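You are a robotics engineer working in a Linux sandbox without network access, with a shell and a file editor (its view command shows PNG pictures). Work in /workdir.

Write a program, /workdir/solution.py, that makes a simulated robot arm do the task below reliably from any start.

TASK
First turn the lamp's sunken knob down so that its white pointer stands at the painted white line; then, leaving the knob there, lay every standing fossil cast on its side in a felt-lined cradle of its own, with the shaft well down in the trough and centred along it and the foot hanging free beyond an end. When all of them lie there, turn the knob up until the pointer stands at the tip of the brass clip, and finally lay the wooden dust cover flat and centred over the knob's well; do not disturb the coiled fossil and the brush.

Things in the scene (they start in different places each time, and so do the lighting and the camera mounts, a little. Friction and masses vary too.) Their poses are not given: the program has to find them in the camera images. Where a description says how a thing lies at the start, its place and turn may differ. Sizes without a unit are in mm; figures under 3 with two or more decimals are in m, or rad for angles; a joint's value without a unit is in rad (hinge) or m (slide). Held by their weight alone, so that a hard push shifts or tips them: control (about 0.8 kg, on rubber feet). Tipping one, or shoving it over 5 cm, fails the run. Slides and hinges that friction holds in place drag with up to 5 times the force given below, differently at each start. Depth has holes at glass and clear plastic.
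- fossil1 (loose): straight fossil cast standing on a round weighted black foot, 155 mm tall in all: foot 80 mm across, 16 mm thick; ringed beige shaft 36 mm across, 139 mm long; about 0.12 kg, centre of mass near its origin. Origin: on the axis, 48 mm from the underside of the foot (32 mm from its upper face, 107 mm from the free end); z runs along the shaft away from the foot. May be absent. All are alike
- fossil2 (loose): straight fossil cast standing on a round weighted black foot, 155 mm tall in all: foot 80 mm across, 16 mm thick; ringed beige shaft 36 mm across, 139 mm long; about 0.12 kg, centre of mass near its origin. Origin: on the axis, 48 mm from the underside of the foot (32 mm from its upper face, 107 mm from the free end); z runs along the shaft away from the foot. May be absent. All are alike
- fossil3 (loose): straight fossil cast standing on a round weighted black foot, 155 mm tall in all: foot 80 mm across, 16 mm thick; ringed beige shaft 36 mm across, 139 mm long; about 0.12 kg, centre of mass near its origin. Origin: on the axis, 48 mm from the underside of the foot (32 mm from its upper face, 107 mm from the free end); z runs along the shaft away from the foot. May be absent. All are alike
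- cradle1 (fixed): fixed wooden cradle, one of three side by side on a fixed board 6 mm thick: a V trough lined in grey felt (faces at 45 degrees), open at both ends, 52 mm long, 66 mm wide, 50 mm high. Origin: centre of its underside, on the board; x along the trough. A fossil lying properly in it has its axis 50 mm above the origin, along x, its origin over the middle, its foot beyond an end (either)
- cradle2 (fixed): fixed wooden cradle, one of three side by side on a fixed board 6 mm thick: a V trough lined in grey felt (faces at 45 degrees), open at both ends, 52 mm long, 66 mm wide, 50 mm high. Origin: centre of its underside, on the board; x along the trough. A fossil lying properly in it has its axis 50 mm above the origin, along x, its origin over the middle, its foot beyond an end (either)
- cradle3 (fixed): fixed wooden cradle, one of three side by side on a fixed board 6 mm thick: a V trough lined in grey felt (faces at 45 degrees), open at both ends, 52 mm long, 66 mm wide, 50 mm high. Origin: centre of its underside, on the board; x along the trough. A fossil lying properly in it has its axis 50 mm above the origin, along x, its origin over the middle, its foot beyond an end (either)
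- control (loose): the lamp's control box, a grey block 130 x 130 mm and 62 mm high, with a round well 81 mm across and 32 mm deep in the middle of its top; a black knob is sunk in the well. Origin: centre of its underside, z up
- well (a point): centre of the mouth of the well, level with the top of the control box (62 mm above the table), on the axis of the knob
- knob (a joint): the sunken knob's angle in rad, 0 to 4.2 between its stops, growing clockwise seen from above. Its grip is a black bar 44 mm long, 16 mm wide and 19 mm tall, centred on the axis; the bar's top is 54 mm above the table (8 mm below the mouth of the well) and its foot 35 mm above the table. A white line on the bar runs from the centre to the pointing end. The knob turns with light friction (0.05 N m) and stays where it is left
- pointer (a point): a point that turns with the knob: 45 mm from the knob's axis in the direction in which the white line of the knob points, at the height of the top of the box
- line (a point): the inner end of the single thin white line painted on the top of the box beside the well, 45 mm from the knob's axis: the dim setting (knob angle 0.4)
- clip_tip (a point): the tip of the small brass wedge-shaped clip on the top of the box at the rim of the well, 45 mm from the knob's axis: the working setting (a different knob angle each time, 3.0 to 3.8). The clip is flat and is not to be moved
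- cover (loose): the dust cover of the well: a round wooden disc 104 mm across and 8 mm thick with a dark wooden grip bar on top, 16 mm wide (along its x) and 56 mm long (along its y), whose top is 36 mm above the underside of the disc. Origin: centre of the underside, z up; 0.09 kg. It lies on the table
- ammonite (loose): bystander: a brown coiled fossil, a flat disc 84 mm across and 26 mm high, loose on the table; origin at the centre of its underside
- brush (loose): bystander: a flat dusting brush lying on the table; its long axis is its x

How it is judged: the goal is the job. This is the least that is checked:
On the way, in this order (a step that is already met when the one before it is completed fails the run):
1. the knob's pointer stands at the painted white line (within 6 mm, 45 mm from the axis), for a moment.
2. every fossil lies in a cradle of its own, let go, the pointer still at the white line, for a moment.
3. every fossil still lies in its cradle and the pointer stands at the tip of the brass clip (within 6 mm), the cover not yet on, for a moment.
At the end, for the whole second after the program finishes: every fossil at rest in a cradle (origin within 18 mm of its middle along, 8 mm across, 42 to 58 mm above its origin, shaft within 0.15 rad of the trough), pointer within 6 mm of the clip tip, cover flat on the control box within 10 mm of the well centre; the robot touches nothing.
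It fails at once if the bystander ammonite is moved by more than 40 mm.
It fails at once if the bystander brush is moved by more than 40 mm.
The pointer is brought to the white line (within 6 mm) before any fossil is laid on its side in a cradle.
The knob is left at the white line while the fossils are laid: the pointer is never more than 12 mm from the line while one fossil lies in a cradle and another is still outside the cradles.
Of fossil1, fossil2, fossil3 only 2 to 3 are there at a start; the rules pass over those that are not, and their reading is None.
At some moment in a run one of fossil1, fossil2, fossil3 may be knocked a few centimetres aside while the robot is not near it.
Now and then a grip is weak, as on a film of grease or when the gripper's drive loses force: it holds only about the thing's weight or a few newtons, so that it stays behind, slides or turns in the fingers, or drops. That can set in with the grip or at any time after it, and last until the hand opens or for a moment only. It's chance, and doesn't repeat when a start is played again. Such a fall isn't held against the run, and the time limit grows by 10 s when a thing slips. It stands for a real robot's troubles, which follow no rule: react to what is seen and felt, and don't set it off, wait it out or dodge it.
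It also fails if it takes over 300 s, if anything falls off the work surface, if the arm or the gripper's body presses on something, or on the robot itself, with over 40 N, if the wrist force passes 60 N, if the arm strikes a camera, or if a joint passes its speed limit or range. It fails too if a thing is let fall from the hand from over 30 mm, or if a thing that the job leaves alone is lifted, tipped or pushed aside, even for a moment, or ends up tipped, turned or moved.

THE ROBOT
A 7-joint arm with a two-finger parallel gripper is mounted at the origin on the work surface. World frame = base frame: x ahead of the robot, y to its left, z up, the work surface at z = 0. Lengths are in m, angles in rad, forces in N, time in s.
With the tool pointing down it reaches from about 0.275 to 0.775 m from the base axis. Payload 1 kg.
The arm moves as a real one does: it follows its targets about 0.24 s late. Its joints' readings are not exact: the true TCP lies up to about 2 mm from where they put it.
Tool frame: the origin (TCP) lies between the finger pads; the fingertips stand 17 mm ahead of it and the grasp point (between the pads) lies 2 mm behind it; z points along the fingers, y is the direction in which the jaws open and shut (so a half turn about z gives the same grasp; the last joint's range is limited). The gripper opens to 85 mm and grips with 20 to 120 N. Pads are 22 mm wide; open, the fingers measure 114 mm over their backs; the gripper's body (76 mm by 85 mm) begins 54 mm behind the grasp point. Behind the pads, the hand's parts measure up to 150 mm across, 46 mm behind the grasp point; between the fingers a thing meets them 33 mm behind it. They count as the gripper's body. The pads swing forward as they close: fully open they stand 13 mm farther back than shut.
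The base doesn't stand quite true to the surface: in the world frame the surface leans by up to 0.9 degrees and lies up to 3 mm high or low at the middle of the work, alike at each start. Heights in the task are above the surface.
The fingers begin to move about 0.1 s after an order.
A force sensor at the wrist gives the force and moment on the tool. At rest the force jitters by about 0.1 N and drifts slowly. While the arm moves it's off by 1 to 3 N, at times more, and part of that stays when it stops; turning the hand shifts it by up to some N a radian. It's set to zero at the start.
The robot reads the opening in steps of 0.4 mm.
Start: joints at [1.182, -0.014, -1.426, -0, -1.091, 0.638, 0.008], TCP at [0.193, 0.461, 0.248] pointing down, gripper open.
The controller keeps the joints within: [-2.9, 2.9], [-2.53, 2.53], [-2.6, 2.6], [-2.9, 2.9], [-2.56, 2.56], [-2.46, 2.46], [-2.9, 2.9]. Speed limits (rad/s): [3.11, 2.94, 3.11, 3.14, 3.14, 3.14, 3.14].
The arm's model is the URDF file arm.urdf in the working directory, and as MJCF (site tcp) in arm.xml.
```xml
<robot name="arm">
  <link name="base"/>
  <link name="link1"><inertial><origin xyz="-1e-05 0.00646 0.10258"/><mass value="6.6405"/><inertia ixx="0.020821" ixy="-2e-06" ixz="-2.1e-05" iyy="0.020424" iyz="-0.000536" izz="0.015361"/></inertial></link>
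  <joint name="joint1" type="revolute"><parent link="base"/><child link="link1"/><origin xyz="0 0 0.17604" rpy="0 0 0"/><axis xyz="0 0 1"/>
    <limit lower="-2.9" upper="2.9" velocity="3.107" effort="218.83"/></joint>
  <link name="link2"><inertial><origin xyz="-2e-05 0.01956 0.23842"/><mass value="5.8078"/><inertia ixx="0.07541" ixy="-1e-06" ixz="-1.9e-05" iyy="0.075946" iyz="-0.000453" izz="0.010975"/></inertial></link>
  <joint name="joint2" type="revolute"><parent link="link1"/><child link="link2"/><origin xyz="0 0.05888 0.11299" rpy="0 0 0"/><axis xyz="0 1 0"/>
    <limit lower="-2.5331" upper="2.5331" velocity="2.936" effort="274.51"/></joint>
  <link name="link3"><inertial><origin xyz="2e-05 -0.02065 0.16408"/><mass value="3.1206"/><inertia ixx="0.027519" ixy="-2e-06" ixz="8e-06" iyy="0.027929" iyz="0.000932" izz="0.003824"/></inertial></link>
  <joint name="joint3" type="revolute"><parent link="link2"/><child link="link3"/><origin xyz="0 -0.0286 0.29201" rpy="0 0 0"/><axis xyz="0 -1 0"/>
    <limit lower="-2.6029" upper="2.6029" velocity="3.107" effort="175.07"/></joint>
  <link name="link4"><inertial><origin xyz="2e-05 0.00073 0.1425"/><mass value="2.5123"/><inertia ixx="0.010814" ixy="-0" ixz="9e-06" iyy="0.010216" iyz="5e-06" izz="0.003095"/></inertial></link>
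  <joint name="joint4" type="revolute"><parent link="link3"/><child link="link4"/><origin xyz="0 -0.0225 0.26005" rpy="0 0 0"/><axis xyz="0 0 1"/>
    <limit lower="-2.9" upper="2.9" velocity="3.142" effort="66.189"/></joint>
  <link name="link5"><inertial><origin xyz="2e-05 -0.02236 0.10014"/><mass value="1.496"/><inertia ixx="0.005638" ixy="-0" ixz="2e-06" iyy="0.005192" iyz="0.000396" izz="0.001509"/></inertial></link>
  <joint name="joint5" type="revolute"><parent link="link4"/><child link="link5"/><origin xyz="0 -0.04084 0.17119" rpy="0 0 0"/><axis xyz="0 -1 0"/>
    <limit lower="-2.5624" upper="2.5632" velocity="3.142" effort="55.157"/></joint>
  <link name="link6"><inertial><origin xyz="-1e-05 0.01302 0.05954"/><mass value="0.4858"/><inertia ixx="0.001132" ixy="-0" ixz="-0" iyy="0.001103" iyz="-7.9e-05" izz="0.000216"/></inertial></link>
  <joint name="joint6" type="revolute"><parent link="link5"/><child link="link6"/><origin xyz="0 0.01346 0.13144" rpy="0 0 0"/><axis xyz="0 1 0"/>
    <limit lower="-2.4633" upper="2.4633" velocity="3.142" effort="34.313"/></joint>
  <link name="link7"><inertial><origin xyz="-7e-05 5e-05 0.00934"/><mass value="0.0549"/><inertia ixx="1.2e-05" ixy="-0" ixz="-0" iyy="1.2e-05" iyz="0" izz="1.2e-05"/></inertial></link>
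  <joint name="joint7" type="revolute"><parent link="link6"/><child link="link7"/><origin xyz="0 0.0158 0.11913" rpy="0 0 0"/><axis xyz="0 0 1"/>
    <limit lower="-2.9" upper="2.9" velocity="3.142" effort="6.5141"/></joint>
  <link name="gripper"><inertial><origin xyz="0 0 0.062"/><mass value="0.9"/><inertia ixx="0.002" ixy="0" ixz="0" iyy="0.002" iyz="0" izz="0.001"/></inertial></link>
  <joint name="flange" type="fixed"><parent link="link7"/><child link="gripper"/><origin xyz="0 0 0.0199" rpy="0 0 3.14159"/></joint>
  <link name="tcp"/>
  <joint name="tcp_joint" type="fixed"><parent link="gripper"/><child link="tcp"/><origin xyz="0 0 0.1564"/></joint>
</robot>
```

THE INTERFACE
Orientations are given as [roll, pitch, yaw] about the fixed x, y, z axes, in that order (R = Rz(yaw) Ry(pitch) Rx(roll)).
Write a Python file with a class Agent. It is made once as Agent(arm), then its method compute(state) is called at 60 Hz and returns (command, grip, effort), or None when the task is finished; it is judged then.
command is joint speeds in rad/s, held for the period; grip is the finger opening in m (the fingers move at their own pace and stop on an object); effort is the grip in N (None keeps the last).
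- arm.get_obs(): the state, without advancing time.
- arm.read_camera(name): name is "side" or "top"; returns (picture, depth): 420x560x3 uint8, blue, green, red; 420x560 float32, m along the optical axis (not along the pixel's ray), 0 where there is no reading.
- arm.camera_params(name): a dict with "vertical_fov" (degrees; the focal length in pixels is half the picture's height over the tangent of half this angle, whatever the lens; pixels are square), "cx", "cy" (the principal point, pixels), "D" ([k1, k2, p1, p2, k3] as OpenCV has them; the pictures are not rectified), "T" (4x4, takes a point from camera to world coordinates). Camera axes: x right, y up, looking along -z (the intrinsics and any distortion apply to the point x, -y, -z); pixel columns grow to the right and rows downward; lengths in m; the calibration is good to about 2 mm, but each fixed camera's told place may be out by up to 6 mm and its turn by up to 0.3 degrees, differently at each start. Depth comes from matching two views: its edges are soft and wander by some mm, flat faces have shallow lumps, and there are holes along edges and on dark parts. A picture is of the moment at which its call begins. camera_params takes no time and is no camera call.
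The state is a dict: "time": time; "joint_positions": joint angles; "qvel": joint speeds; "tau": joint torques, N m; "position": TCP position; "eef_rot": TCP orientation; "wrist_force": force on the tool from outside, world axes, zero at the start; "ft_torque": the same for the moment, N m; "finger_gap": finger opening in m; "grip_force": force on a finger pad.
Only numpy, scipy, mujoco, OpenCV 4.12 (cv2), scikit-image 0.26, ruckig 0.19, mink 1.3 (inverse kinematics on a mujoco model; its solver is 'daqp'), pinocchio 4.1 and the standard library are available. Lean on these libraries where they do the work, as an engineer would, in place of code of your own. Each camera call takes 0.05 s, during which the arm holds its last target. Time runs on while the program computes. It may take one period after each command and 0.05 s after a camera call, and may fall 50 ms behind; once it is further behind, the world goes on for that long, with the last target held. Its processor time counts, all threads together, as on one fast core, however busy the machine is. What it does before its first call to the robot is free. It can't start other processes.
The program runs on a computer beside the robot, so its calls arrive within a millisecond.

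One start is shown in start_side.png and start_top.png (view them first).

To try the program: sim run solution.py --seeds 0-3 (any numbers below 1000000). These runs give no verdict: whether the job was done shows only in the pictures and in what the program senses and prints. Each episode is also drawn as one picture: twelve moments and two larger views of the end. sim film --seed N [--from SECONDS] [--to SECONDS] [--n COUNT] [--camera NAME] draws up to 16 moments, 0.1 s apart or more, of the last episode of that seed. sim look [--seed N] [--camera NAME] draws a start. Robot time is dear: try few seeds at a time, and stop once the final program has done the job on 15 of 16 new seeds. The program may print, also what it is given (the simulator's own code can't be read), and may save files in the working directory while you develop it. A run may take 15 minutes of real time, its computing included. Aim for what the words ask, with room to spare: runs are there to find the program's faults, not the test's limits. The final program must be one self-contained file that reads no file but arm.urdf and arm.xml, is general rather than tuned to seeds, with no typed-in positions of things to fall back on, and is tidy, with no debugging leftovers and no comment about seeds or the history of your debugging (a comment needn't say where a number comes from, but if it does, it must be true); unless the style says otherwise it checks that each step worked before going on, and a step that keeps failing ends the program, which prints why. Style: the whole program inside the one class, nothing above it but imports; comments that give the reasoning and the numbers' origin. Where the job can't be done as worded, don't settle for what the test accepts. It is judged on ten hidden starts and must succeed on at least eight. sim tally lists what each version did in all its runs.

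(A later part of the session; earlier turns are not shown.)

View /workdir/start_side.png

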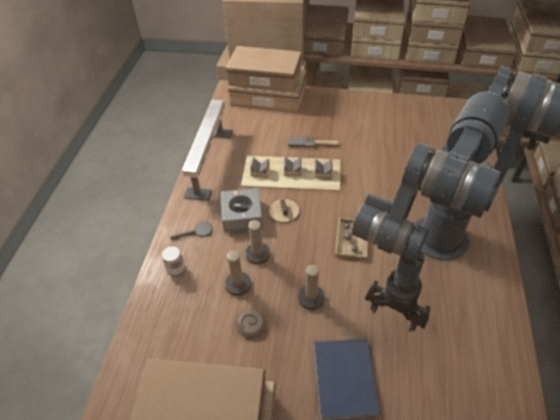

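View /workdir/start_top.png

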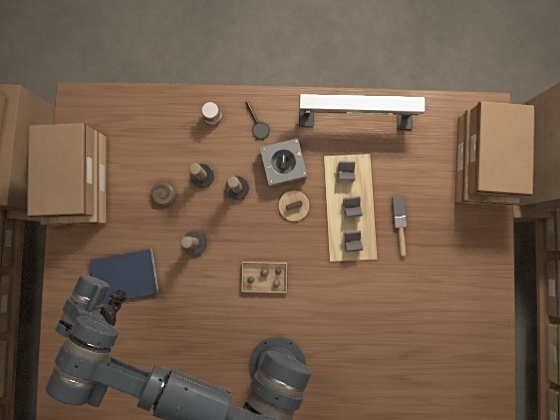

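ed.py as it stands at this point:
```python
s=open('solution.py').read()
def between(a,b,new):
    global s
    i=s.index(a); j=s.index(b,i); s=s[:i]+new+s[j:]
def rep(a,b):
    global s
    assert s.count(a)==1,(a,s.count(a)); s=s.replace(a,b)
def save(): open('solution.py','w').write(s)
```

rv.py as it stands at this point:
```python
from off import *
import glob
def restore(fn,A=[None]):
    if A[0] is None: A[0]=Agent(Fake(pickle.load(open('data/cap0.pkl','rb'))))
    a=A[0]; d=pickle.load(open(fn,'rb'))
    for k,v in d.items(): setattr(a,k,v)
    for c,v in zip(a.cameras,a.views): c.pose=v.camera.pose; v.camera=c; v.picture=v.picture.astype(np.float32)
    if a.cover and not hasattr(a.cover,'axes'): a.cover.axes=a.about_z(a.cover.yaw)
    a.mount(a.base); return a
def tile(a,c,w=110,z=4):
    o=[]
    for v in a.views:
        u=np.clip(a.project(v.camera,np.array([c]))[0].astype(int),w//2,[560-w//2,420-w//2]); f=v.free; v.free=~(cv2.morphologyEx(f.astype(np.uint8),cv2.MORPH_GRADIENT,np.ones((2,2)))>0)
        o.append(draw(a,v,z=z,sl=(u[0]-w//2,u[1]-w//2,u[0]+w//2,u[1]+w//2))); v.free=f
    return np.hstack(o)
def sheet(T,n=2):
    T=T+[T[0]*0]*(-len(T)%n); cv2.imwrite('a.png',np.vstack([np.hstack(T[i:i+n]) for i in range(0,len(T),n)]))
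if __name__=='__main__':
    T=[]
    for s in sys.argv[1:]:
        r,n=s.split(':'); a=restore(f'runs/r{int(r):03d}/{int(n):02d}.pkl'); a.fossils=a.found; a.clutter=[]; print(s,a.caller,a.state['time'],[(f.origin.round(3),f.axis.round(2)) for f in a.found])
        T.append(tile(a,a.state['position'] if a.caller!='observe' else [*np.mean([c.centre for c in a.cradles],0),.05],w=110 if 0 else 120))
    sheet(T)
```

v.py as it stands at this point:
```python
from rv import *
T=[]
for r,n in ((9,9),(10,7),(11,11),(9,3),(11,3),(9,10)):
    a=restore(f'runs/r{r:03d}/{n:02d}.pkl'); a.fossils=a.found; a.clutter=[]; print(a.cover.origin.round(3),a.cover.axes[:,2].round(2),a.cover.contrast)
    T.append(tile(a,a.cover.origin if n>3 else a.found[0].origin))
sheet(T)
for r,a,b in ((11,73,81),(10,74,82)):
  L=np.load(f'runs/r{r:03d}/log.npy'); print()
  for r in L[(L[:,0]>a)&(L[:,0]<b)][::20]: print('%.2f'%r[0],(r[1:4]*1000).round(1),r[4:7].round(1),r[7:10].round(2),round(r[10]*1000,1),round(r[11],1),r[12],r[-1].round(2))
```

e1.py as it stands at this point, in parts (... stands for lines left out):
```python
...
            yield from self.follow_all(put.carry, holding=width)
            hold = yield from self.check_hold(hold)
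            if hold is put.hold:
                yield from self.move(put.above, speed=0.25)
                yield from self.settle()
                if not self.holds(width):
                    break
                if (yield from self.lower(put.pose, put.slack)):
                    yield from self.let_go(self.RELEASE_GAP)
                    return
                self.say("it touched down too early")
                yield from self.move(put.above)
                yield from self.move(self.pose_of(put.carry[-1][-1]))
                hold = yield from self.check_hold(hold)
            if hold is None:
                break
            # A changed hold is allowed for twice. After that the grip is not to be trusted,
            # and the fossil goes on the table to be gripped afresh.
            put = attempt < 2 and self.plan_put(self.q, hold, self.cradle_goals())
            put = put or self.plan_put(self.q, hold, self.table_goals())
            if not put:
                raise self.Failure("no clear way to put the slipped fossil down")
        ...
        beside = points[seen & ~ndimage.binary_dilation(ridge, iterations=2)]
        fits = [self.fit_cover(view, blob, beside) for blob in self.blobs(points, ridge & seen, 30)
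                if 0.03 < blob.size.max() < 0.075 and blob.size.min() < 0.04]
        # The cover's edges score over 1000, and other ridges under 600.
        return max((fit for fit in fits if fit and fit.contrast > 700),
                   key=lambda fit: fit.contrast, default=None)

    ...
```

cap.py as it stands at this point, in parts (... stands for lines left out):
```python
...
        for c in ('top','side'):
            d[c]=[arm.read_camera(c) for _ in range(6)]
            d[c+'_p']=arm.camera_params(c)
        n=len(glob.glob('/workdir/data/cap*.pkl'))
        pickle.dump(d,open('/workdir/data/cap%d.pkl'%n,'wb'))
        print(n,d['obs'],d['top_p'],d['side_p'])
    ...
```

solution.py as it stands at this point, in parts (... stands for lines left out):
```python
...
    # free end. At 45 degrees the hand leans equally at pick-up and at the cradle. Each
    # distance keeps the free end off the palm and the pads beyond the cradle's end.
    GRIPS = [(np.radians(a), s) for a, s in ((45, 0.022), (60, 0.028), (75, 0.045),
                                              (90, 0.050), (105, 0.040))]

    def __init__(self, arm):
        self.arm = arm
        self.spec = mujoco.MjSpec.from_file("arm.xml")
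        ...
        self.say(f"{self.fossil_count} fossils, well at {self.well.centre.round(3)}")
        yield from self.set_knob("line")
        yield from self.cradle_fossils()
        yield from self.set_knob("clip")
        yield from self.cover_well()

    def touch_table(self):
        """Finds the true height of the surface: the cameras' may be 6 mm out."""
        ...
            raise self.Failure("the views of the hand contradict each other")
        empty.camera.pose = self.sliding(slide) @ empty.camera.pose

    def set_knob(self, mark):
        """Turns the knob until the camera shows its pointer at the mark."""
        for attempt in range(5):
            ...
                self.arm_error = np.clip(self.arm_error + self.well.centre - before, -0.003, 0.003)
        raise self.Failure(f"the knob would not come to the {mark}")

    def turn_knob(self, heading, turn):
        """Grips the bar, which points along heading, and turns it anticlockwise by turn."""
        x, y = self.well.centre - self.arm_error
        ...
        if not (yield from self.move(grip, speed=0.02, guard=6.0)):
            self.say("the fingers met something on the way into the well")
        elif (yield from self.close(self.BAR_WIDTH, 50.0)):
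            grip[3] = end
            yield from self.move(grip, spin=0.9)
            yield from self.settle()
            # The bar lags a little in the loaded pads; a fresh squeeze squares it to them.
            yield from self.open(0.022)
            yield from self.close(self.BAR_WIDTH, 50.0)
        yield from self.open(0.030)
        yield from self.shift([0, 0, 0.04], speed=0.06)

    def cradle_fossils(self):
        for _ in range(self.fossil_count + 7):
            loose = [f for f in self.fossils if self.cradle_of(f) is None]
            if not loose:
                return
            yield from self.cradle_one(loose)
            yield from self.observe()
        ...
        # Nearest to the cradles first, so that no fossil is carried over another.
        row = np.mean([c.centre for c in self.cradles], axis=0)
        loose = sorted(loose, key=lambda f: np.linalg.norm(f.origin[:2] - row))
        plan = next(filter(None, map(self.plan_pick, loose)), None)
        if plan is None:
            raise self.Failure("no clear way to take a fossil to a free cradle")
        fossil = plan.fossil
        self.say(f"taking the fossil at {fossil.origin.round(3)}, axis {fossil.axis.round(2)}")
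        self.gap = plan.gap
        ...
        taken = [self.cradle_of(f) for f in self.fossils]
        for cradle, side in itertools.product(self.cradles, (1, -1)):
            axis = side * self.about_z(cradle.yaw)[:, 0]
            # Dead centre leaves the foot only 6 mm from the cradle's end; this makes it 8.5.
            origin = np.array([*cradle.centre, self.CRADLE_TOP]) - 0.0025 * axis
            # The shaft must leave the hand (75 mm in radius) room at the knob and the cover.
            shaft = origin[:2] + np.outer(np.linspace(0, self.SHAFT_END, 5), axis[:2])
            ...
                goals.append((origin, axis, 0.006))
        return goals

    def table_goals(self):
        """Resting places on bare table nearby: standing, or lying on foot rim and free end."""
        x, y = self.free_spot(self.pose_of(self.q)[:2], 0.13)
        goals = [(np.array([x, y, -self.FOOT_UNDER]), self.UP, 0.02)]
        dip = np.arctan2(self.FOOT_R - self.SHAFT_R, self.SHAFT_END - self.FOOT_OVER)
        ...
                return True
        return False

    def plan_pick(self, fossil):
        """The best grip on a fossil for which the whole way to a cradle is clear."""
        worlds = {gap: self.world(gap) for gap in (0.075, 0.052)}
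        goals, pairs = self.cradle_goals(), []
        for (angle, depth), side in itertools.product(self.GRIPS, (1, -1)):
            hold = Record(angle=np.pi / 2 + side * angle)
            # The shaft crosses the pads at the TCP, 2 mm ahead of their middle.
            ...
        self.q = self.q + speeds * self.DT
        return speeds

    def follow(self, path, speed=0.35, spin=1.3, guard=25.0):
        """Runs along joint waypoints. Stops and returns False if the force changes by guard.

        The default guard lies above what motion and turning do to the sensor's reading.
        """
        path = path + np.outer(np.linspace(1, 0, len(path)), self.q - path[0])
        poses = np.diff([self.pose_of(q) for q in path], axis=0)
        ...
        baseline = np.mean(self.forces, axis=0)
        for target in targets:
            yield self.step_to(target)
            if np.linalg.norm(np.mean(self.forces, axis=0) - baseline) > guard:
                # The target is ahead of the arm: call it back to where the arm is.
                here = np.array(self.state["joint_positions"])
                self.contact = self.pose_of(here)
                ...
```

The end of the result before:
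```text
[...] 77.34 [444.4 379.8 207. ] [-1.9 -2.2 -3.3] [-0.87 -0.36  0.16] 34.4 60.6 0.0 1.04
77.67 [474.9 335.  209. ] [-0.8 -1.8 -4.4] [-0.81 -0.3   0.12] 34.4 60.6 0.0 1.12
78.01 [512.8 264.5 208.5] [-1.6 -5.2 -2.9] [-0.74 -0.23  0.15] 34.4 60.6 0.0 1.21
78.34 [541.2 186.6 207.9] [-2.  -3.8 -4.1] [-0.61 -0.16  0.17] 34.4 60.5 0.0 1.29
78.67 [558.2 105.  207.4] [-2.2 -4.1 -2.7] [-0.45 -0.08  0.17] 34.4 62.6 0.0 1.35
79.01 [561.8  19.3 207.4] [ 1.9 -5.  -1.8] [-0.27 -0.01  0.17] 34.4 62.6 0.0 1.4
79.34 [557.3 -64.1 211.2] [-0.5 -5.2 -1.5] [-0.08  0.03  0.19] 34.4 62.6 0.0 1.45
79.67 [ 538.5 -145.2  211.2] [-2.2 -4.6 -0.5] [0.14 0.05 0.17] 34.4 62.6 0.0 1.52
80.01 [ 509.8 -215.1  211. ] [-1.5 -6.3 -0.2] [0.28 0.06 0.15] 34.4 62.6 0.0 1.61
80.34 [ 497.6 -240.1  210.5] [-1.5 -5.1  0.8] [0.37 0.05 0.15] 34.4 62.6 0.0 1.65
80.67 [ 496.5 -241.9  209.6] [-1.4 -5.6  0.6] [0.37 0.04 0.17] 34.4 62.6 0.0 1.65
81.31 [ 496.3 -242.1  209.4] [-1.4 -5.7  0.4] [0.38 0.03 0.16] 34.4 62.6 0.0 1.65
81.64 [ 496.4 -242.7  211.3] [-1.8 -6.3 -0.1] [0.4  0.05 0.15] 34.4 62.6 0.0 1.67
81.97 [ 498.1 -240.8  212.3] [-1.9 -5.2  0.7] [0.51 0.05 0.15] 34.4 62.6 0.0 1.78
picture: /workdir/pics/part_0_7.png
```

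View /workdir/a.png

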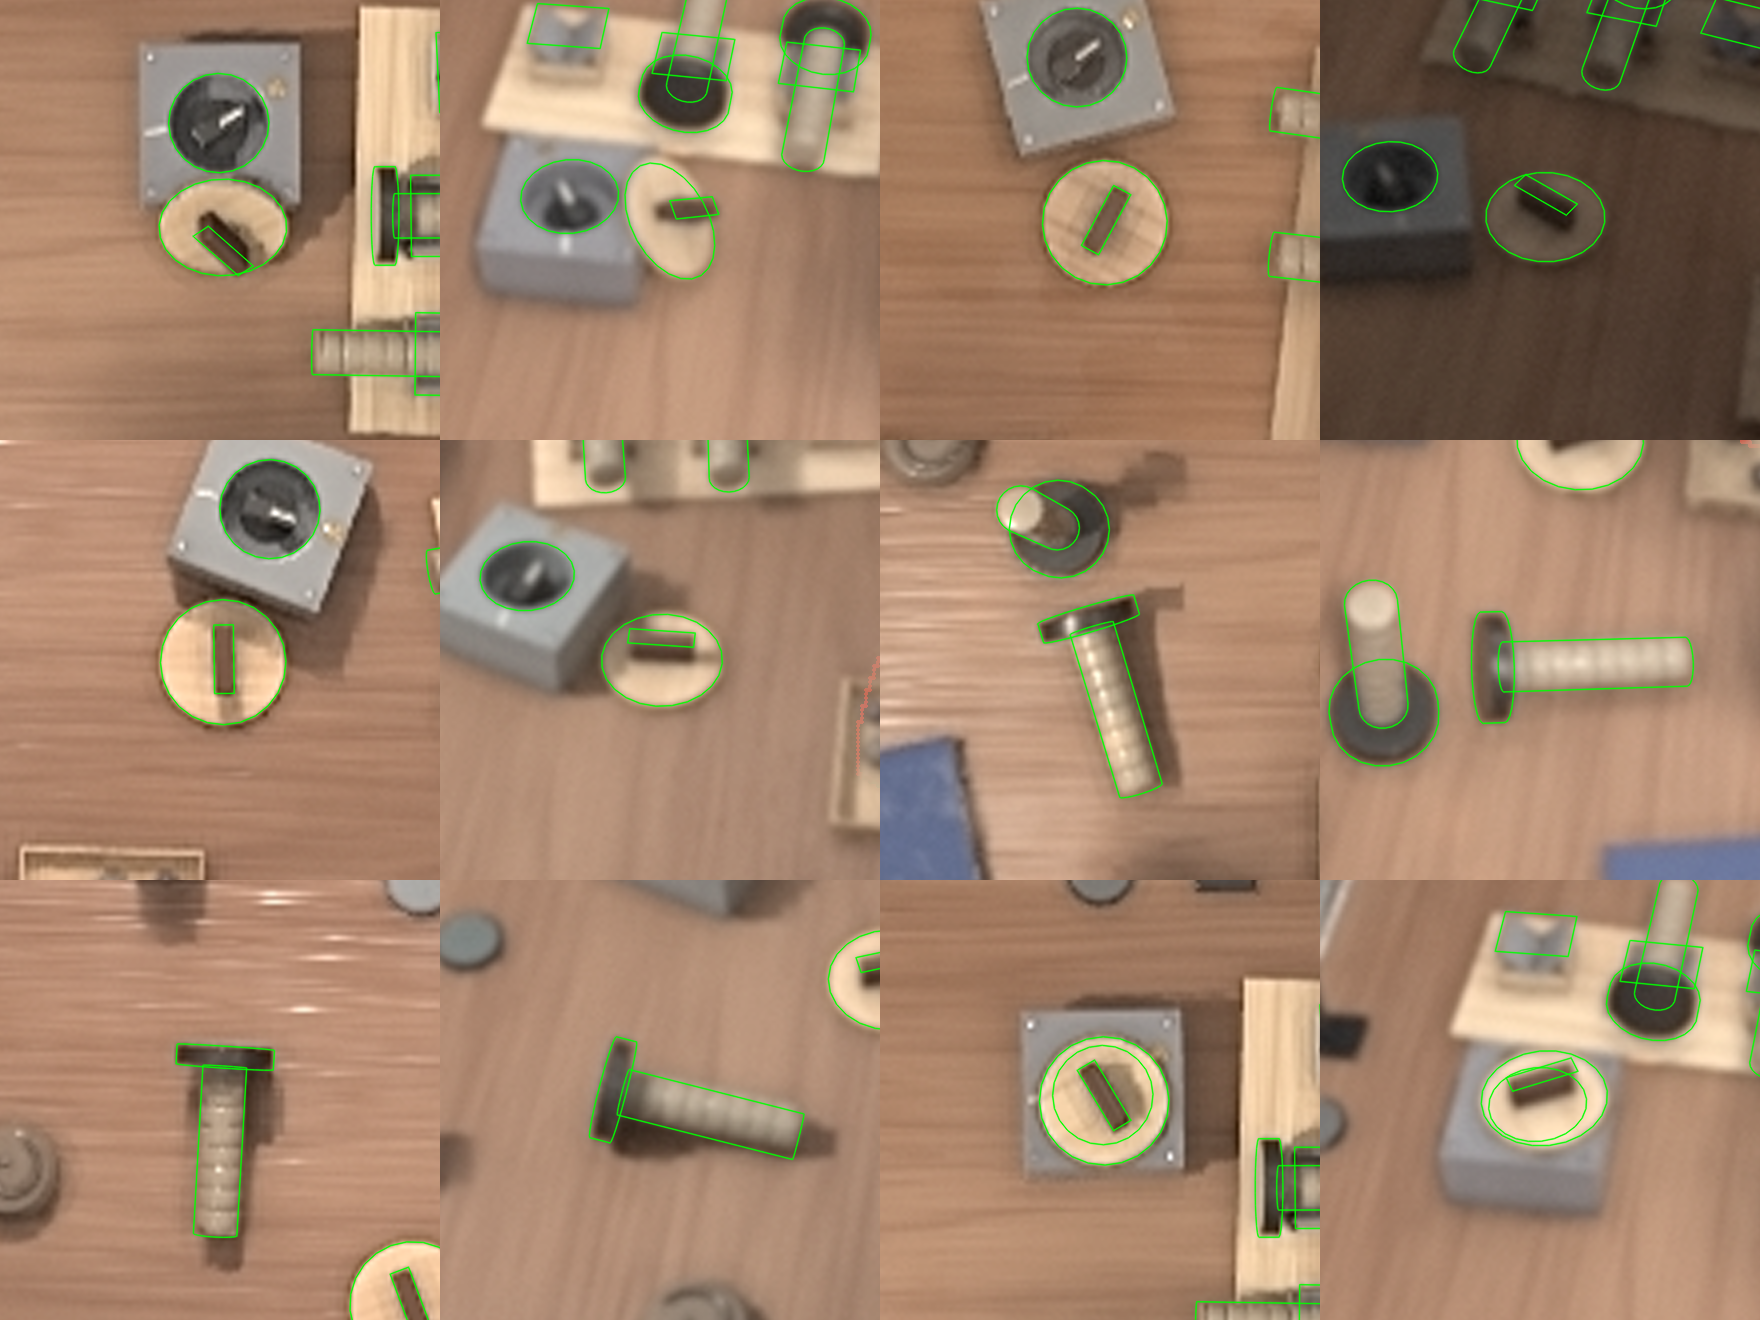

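```bash
cd /workdir; cat > e1.py <<'E'
import ed; from ed import between,rep
rep("        # The cover's edges score over 1000, and other ridges under 600.\n","        # In trial pictures a flat cover scored over 1000, a leaning one 870, and other ridges\n        # mostly under 700.\n")
rep("# Dead centre leaves the foot only 6 mm from the cradle's end; this makes it 8.5.","# Dead centre leaves the foot only 6 mm from the cradle's end; this makes it 7.5.")
rep("- 0.0025 * axis","- 0.0015 * axis")
between("    def set_knob","    def turn_knob",'''    def set_knob(self, mark, tolerance=0.06):
        """Turns the knob until the camera shows its pointer at the mark.

        The task's 6 mm at 45 mm are 0.133 rad; the tolerance leaves the rest for misreading.
        """
        for attempt in range(5):
            dial = self.read_dial(self.views[0])
            turn = dial.pointer - getattr(dial, mark)
            self.say(f"pointer is {45 * abs(turn):.1f} mm from the {mark}")
            # The jaws set the angle more exactly than the camera reads it, so a reading that
            # survives a second turn is given a little more room.
            if abs(turn) < (tolerance if attempt < 2 else 0.09):
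                return
            if attempt < 4:
                before = self.well.centre
                yield from self.turn_knob(dial.heading, turn)
                yield from self.observe()
                # The box gives way to where the fingers really are, which shows the arm's error.
                self.arm_error = np.clip(self.arm_error + self.well.centre - before, -0.003, 0.003)
        raise self.Failure(f"the knob would not come to the {mark}")

''')
between("            grip[3] = end\n","    def cradle_fossils",'''            grip[3] = end
            if not (yield from self.move(grip, spin=0.9, holding=self.BAR_WIDTH)):
                self.say("the knob is not turning with the fingers")
            else:
                # The bar lags a little in the loaded pads; a fresh squeeze squares it to them.
                yield from self.settle()
                yield from self.open(0.022)
                yield from self.close(self.BAR_WIDTH, 50.0)
        # A bar that has prised a weak grip apart needs more room to come free.
        prised = self.state["finger_gap"] + 0.008 if self.gap == 0 else 0
        yield from self.open(max(0.030, min(prised, 0.048)))
        yield from self.shift([0, 0, 0.04], speed=0.06)

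''')
rep("        yield from self.set_knob(\"clip\")\n        yield from self.cover_well()\n","""        # A fossil that fell may have jolted the knob.
        yield from self.set_knob("line", tolerance=0.1)
        yield from self.set_knob("clip")
        yield from self.cover_well()
        if any(self.cradle_of(f, along=0.018) is None for f in self.fossils):
            raise self.Failure("a fossil has left its cradle since the lamp was turned up")
""")
rep('''    def follow(self, path, speed=0.35, spin=1.3, guard=25.0):
        """Runs along joint waypoints. Stops and returns False if the force changes by guard.

        The default guard lies above what motion and turning do to the sensor's reading.
''','''    def follow(self, path, speed=0.35, spin=1.3, guard=30.0, holding=None):
        """Runs along joint waypoints and tells whether it got to the end.

        It stops if the force changes by guard, or if the fingers no longer hold that width.
        The default guard lies above what motion and turning do to the sensor's reading.
''')
rep("            if np.linalg.norm(np.mean(self.forces, axis=0) - baseline) > guard:\n","            if (np.linalg.norm(np.mean(self.forces, axis=0) - baseline) > guard\n                    or (holding and not self.holds(holding))):\n")
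rep('''                yield from self.move(put.above, speed=0.25)
                yield from self.settle()
                if not self.holds(width):
                    break
                if (yield from self.lower(put.pose, put.slack)):
''','''                clear = yield from self.move(put.above, speed=0.25, guard=12.0)
                yield from self.settle()
                if not self.holds(width):
                    break
                if clear and (yield from self.lower(put.pose, put.slack)):
''')
rep('''                yield from self.move(put.above)
                yield from self.move(self.pose_of(put.carry[-1][-1]))
''','''                yield from self.shift([0, 0, 0.05])
                yield from self.move(self.pose_of(put.carry[-1][-1]))
''')
rep('''        plan = next(filter(None, map(self.plan_pick, loose)), None)
        if plan is None:
            raise self.Failure("no clear way to take a fossil to a free cradle")
''','''        # One that has fallen awkwardly is gripped anywhere and moved to bare table first.
        plans = itertools.chain(
            (self.plan_pick(f, self.GRIPS, self.cradle_goals()) for f in loose),
            (self.plan_pick(f, self.GRIPS + self.RESCUE_GRIPS, self.table_goals(f.origin))
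             for f in loose))
        plan = next(filter(None, plans), None)
        if plan is None:
            raise self.Failure("no clear way to take hold of a fossil")
''')
rep("(90, 0.050), (105, 0.040))]\n","(90, 0.050), (105, 0.040))]\n    RESCUE_GRIPS = [(np.radians(a), s) for a in (75, 90, 110) for s in (0.015, 0.075, 0.1)]\n")
rep("def plan_pick(self, fossil):","def plan_pick(self, fossil, grips, goals):")
rep("for which the whole way to a cradle is clear","for which the whole way to one of the goals is clear")
rep("goals, pairs = self.cradle_goals(), []","pairs = []")
rep("itertools.product(self.GRIPS, (1, -1))","itertools.product(grips, (1, -1))")
rep("def table_goals(self):","def table_goals(self, near):")
rep("self.free_spot(self.pose_of(self.q)[:2], 0.13)","self.free_spot(near[:2], 0.13)")
rep("self.plan_put(self.q, hold, self.table_goals())","self.plan_put(self.q, hold, self.table_goals(self.pose_of(self.q)))")
ed.save()
E
python3 e1.py; sed -i 's/range(6)/range(4)/; s|n=len(glob.*|n=16+int.from_bytes(os.urandom(3),"big")|; s/        print(n.*//' cap.py; sim run cap.py --seeds 100-147 | tail -1; cat > v.py <<'E'
from rv import *
T=[]
for fn in sorted(glob.glob('data/cap*.pkl')):
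    if len(fn)<15: continue
    try:
        A,v=start(pickle.load(open(fn,'rb'))); a=A.read_dial(v[0]); F=A.find_fossils(v,[])
    except A.Failure as e: print(fn,e); continue
    try: b=A.read_dial(v[1]); s='line %.2f clip %.2f'%tuple(A.wrap(np.array([a.heading+a.pointer-b.heading-b.pointer,a.heading+a.pointer-a.clip-(b.heading+b.pointer-b.clip)])))
    except A.Failure: s='side?'
    P=[A.plan_pick(f,A.GRIPS,A.cradle_goals()) for f in A.fossils]
    print(fn[8:-4],'ptr %.2f clip %.2f'%(a.pointer,a.clip),s,'cov %.0f'%A.cover.contrast,len(A.fossils),len(F),'%.1f'%max(1000*min(np.linalg.norm(f.origin-g.origin) for g in A.fossils) for f in F),[p and round(np.degrees(p.hold.angle)) for p in P],len(A.cradle_goals()))
    A.clutter=[]; T.append(cv2.resize(draw(A,v[0],z=2,sl=(120,110,440,290)),(480,270),interpolation=cv2.INTER_AREA))
for k in (0,1): sheet(T[k*24:k*24+24],4); import shutil; shutil.copy('a.png',f'o{k}.png')
E
python3 v.py
```

```bash
cd /workdir; cat > drop.py <<'E'
from rv import *
import collections
rng=np.random.default_rng(1); C=collections.Counter(); bad=[]
def drop(A,f,o,ax,vel):
    sp=mujoco.MjSpec()
    def add(b,sh,**k):
        for kind,size,c,M in sh: b.add_geom(type=getattr(mujoco.mjtGeom,'mjGEOM_'+kind.upper()),size=size,pos=c,quat=Rotation.from_matrix(M).as_quat(scalar_first=True),friction=[.7,.005,.0005],condim=6,**k)
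    add(sp.worldbody,A.scene_shapes(f)); b=sp.worldbody.add_body(pos=o,quat=Rotation.from_matrix(A.frame_along(ax)).as_quat(scalar_first=True)); b.add_freejoint()
    sh=A.fossil_shapes(np.zeros(3),A.UP); add(b,sh[:1],mass=.058); add(b,sh[1:],mass=.062)
    m=sp.compile(); d=mujoco.MjData(m); d.qvel[:3]=vel; mujoco.mj_step(m,d,2500)
    return Record(origin=d.xpos[1].copy(),axis=d.xmat[1].reshape(3,3)[:,2].copy())
for i in range(16):
    A,v=start(pickle.load(open(f'data/cap{i}.pkl','rb'))); F0=A.fossils
    for k in range(6):
        A.fossils=sorted(F0,key=lambda f:f.origin[1]); n=rng.integers(len(F0))
        for j in range(n):
            p=A.plan_pick(A.fossils[j],A.GRIPS,A.cradle_goals()); R=A.rotation(p.put.pose); A.fossils[j]=Record(origin=p.put.pose[:3]+R@p.hold.origin,axis=R@A.hold_axis(p.hold.angle))
        f=A.fossils[n]; p=A.plan_pick(f,A.GRIPS,A.cradle_goals())
        if p is None: print('noplan',i,n); continue
        leg=p.put.carry[1]; j=min(rng.integers(1,int(len(leg)*1.3)),len(leg)-1); pos,R=A.frame_of(leg[j]); vel=pos-A.frame_of(leg[j-1])[0]; vel*=.25/np.linalg.norm(vel)*(j<len(leg)-1)
        ax=R@A.hold_axis(p.hold.angle); ax=ax+A.UP*rng.uniform(0,1)**2*2+rng.normal(0,.02,3); ax/=np.linalg.norm(ax)
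        g=drop(A,f,pos-ax*.07,ax,vel); A.fossils[n]=g; t=time.process_time()
        r='in' if A.cradle_of(g) else 'direct' if A.plan_pick(g,A.GRIPS,A.cradle_goals()) else 'rescue' if A.plan_pick(g,A.GRIPS+A.RESCUE_GRIPS,A.table_goals(g.origin)) else 'FAIL'
        C[r,'stand' if g.axis[2]>.97 else 'lie']+=1
        if r in('FAIL','rescue'):
            print(i,r,g.origin.round(3),g.axis.round(2),'%.1fs'%(time.process_time()-t))
            if r=='FAIL': bad.append(tile(A,g.origin))
print(C)
if bad: sheet(bad[:8])
E
export OMP_NUM_THREADS=1 OPENBLAS_NUM_THREADS=1; time python3 drop.py
```

```text
48 run
10531460 ptr 2.23 clip 3.13 line 0.00 clip 0.03 cov 1221 3 3 0.1 [15, 165, 15] 6
11635018 ptr 1.98 clip 3.34 line -0.03 clip 0.05 cov 1077 3 3 81.5 [165, 45, 165] 6
11997654 ptr 2.56 clip 3.75 line 0.02 clip -0.01 cov 1188 2 2 0.1 [165, 15] 5
12183724 ptr 2.28 clip 3.05 line -0.02 clip 0.04 cov 1272 2 2 80.9 [165, 15] 6
12316134 ptr 2.30 clip 3.74 side? cov 1316 3 3 0.2 [45, 165, 165] 6
12662053 ptr 2.22 clip 3.17 line 0.03 clip 0.01 cov 1325 2 2 0.4 [165, 165] 6
12771039 ptr 2.07 clip 3.74 line 0.01 clip -0.03 cov 1200 2 2 0.1 [165, 165] 6
12811545 ptr 2.11 clip 2.99 line -0.01 clip 0.03 cov 1392 3 3 0.3 [165, 45, 165] 6
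12846851 ptr 2.40 clip 3.67 line 0.01 clip 0.01 cov 1204 2 2 0.1 [165, 165] 6
12945503 ptr 2.02 clip 3.21 line -0.00 clip 0.02 cov 1180 3 3 0.1 [165, 165, 165] 6
134341 ptr 2.23 clip 3.42 side? cov 1051 2 2 0.4 [15, 165] 6
14351406 ptr 2.23 clip 3.69 side? cov 1236 2 2 0.1 [165, 165] 5
14569988 ptr 2.24 clip 3.20 line -0.01 clip 0.02 cov 1044 3 3 0.2 [165, 165, 45] 6
15100622 ptr 1.98 clip 3.04 line 0.02 clip 0.01 cov 1313 3 3 0.1 [165, 165, 45] 6
15551562 ptr 2.45 clip 3.22 line -0.01 clip 0.04 cov 1428 3 3 0.2 [45, 15, 165] 6
16218448 ptr 2.28 clip 3.36 line -0.01 clip 0.03 cov 1022 2 2 0.3 [165, 165] 6
16336021 ptr 2.31 clip 3.30 line -0.00 clip 0.02 cov 1471 2 2 0.2 [165, 165] 6
181790 ptr 2.30 clip 3.57 line -0.02 clip 0.03 cov 1374 2 2 0.1 [165, 45] 6
1831922 ptr 2.40 clip 3.19 line -0.02 clip 0.03 cov 1336 2 2 0.1 [165, 165] 6
2403265 ptr 2.12 clip 3.22 line 0.06 clip -0.03 cov 1276 2 2 0.1 [15, 165] 6
2496632 ptr 2.07 clip 3.07 line 0.02 clip -0.02 cov 1195 2 2 0.1 [165, 15] 6
2574076 ptr 2.15 clip 3.33 line 0.01 clip 0.02 cov 1072 2 2 0.2 [15, 165] 6
2922281 ptr 2.35 clip 3.65 line -0.02 clip 0.01 cov 954 3 3 0.2 [165, 45, 45] 6
3110309 ptr 2.55 clip 3.06 line -0.02 clip 0.03 cov 1198 2 2 0.2 [15, 165] 6
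3181211 ptr 2.29 clip 3.47 line -0.02 clip 0.03 cov 1467 3 3 0.1 [165, 45, 165] 6
3548894 ptr 2.37 clip 3.22 line 0.01 clip 0.01 cov 1463 2 2 0.2 [165, 165] 6
3672044 ptr 2.16 clip 3.61 line 0.01 clip 0.02 cov 1371 2 2 0.1 [15, 165] 6
3764255 ptr 2.62 clip 3.03 line -0.00 clip 0.02 cov 1350 3 3 71.4 [165, 15, 165] 6
4007699 ptr 2.04 clip 3.27 line -0.01 clip 0.03 cov 1200 2 2 0.1 [15, 165] 6
4182913 ptr 2.48 clip 3.05 line 0.00 clip 0.01 cov 1333 3 3 0.2 [45, 15, 165] 6
4345417 ptr 2.08 clip 3.62 line -0.00 clip 0.03 cov 953 2 2 0.1 [45, 165] 6
4916382 ptr 2.13 clip 3.72 line -0.01 clip 0.00 cov 1351 2 2 0.1 [165, 15] 6
513286 ptr 2.51 clip 3.24 line -0.02 clip 0.05 cov 1320 2 2 0.1 [165, 15] 6
649452 ptr 2.48 clip 3.55 line -0.00 clip 0.01 cov 1302 2 2 0.2 [165, 45] 6
6613945 ptr 2.22 clip 3.79 line 0.01 clip 0.00 cov 1421 2 2 0.2 [165, 165] 6
6806381 ptr 2.48 clip 3.04 line -0.04 clip 0.03 cov 1253 3 3 0.3 [165, 165, 165] 6
7078738 ptr 2.14 clip 3.77 line -0.02 clip 0.01 cov 1190 3 3 0.2 [15, 165, 165] 6
7769530 ptr 2.12 clip 3.67 line 0.02 clip -0.01 cov 1261 2 2 0.1 [165, 165] 5
796222 ptr 2.36 clip 3.66 line 0.01 clip 0.00 cov 1338 2 2 0.2 [165, 15] 6
7986644 ptr 2.05 clip 3.18 line 0.01 clip 0.02 cov 1492 2 2 0.1 [165, 165] 5
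836661 ptr 2.08 clip 3.27 line 0.00 clip 0.03 cov 1440 2 2 0.2 [15, 165] 6
8382049 ptr 2.10 clip 3.47 line 0.00 clip 0.03 cov 1125 3 3 0.1 [165, 165, 45] 6
9155475 ptr 2.56 clip 3.30 line -0.00 clip 0.01 cov 1367 3 3 0.2 [45, 165, 45] 5
9247179 ptr 2.50 clip 3.22 line -0.00 clip 0.01 cov 1168 3 3 0.2 [15, 165, 165] 6
9407021 ptr 2.47 clip 3.75 line -0.02 clip 0.04 cov 1262 2 2 0.1 [165, 165] 6
942668 ptr 2.17 clip 3.77 line -0.00 clip 0.03 cov 1162 3 3 0.1 [15, 165, 165] 6
9903845 ptr 2.09 clip 3.12 side? cov 1086 2 2 0.1 [165, 15] 6
9922277 ptr 2.36 clip 3.31 line 0.01 clip 0.03 cov 1206 2 2 0.2 [165, 165] 6
```

```text
0 FAIL [ 0.556 -0.086  0.034] [ 0.03  0.99 -0.16] 0.1s
0 FAIL [ 0.682 -0.529  0.034] [ 0.96  0.24 -0.16] 0.1s
2 FAIL [ 0.597 -0.2    0.034] [-0.98 -0.12 -0.16] 0.8s
3 rescue [ 0.461 -0.077  0.034] [-0.99 -0.07 -0.16] 0.3s
3 FAIL [ 0.485 -0.123  0.034] [ 0.03 -0.99 -0.16] 0.1s
4 rescue [ 0.48  -0.073  0.037] [-0.12  0.99 -0.1 ] 0.6s
5 rescue [ 0.31  -0.179  0.034] [ 0.81 -0.57 -0.16] 0.2s
8 FAIL [ 0.707 -0.031  0.034] [-0.98  0.16 -0.16] 0.1s
8 FAIL [0.604 0.177 0.034] [ 0.98  0.11 -0.16] 0.1s
10 rescue [ 0.637 -0.043  0.034] [ 0.11 -0.98 -0.16] 0.8s
11 rescue [ 0.668 -0.341  0.034] [ 0.73 -0.66 -0.16] 0.6s
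12 rescue [ 0.574 -0.149  0.034] [-0.21  0.96 -0.16] 0.4s
12 FAIL [ 0.529 -0.253  0.034] [ 0.07 -0.99 -0.16] 0.1s
14 rescue [ 0.587 -0.148  0.034] [ 0.   -0.99 -0.16] 0.7s
15 rescue [ 0.589 -0.14   0.048] [ 0.4  -0.9   0.17] 0.3s
15 rescue [ 0.624 -0.395  0.034] [-0.96 -0.24 -0.16] 0.2s
Counter({('direct', 'lie'): 42, ('direct', 'stand'): 29, ('in', 'lie'): 9, ('rescue', 'lie'): 9, ('FAIL', 'lie'): 7})

real	1m18.764s
user	1m18.234s
sys	0m0.576s
```

View /workdir/a.png

View /workdir/o0.png

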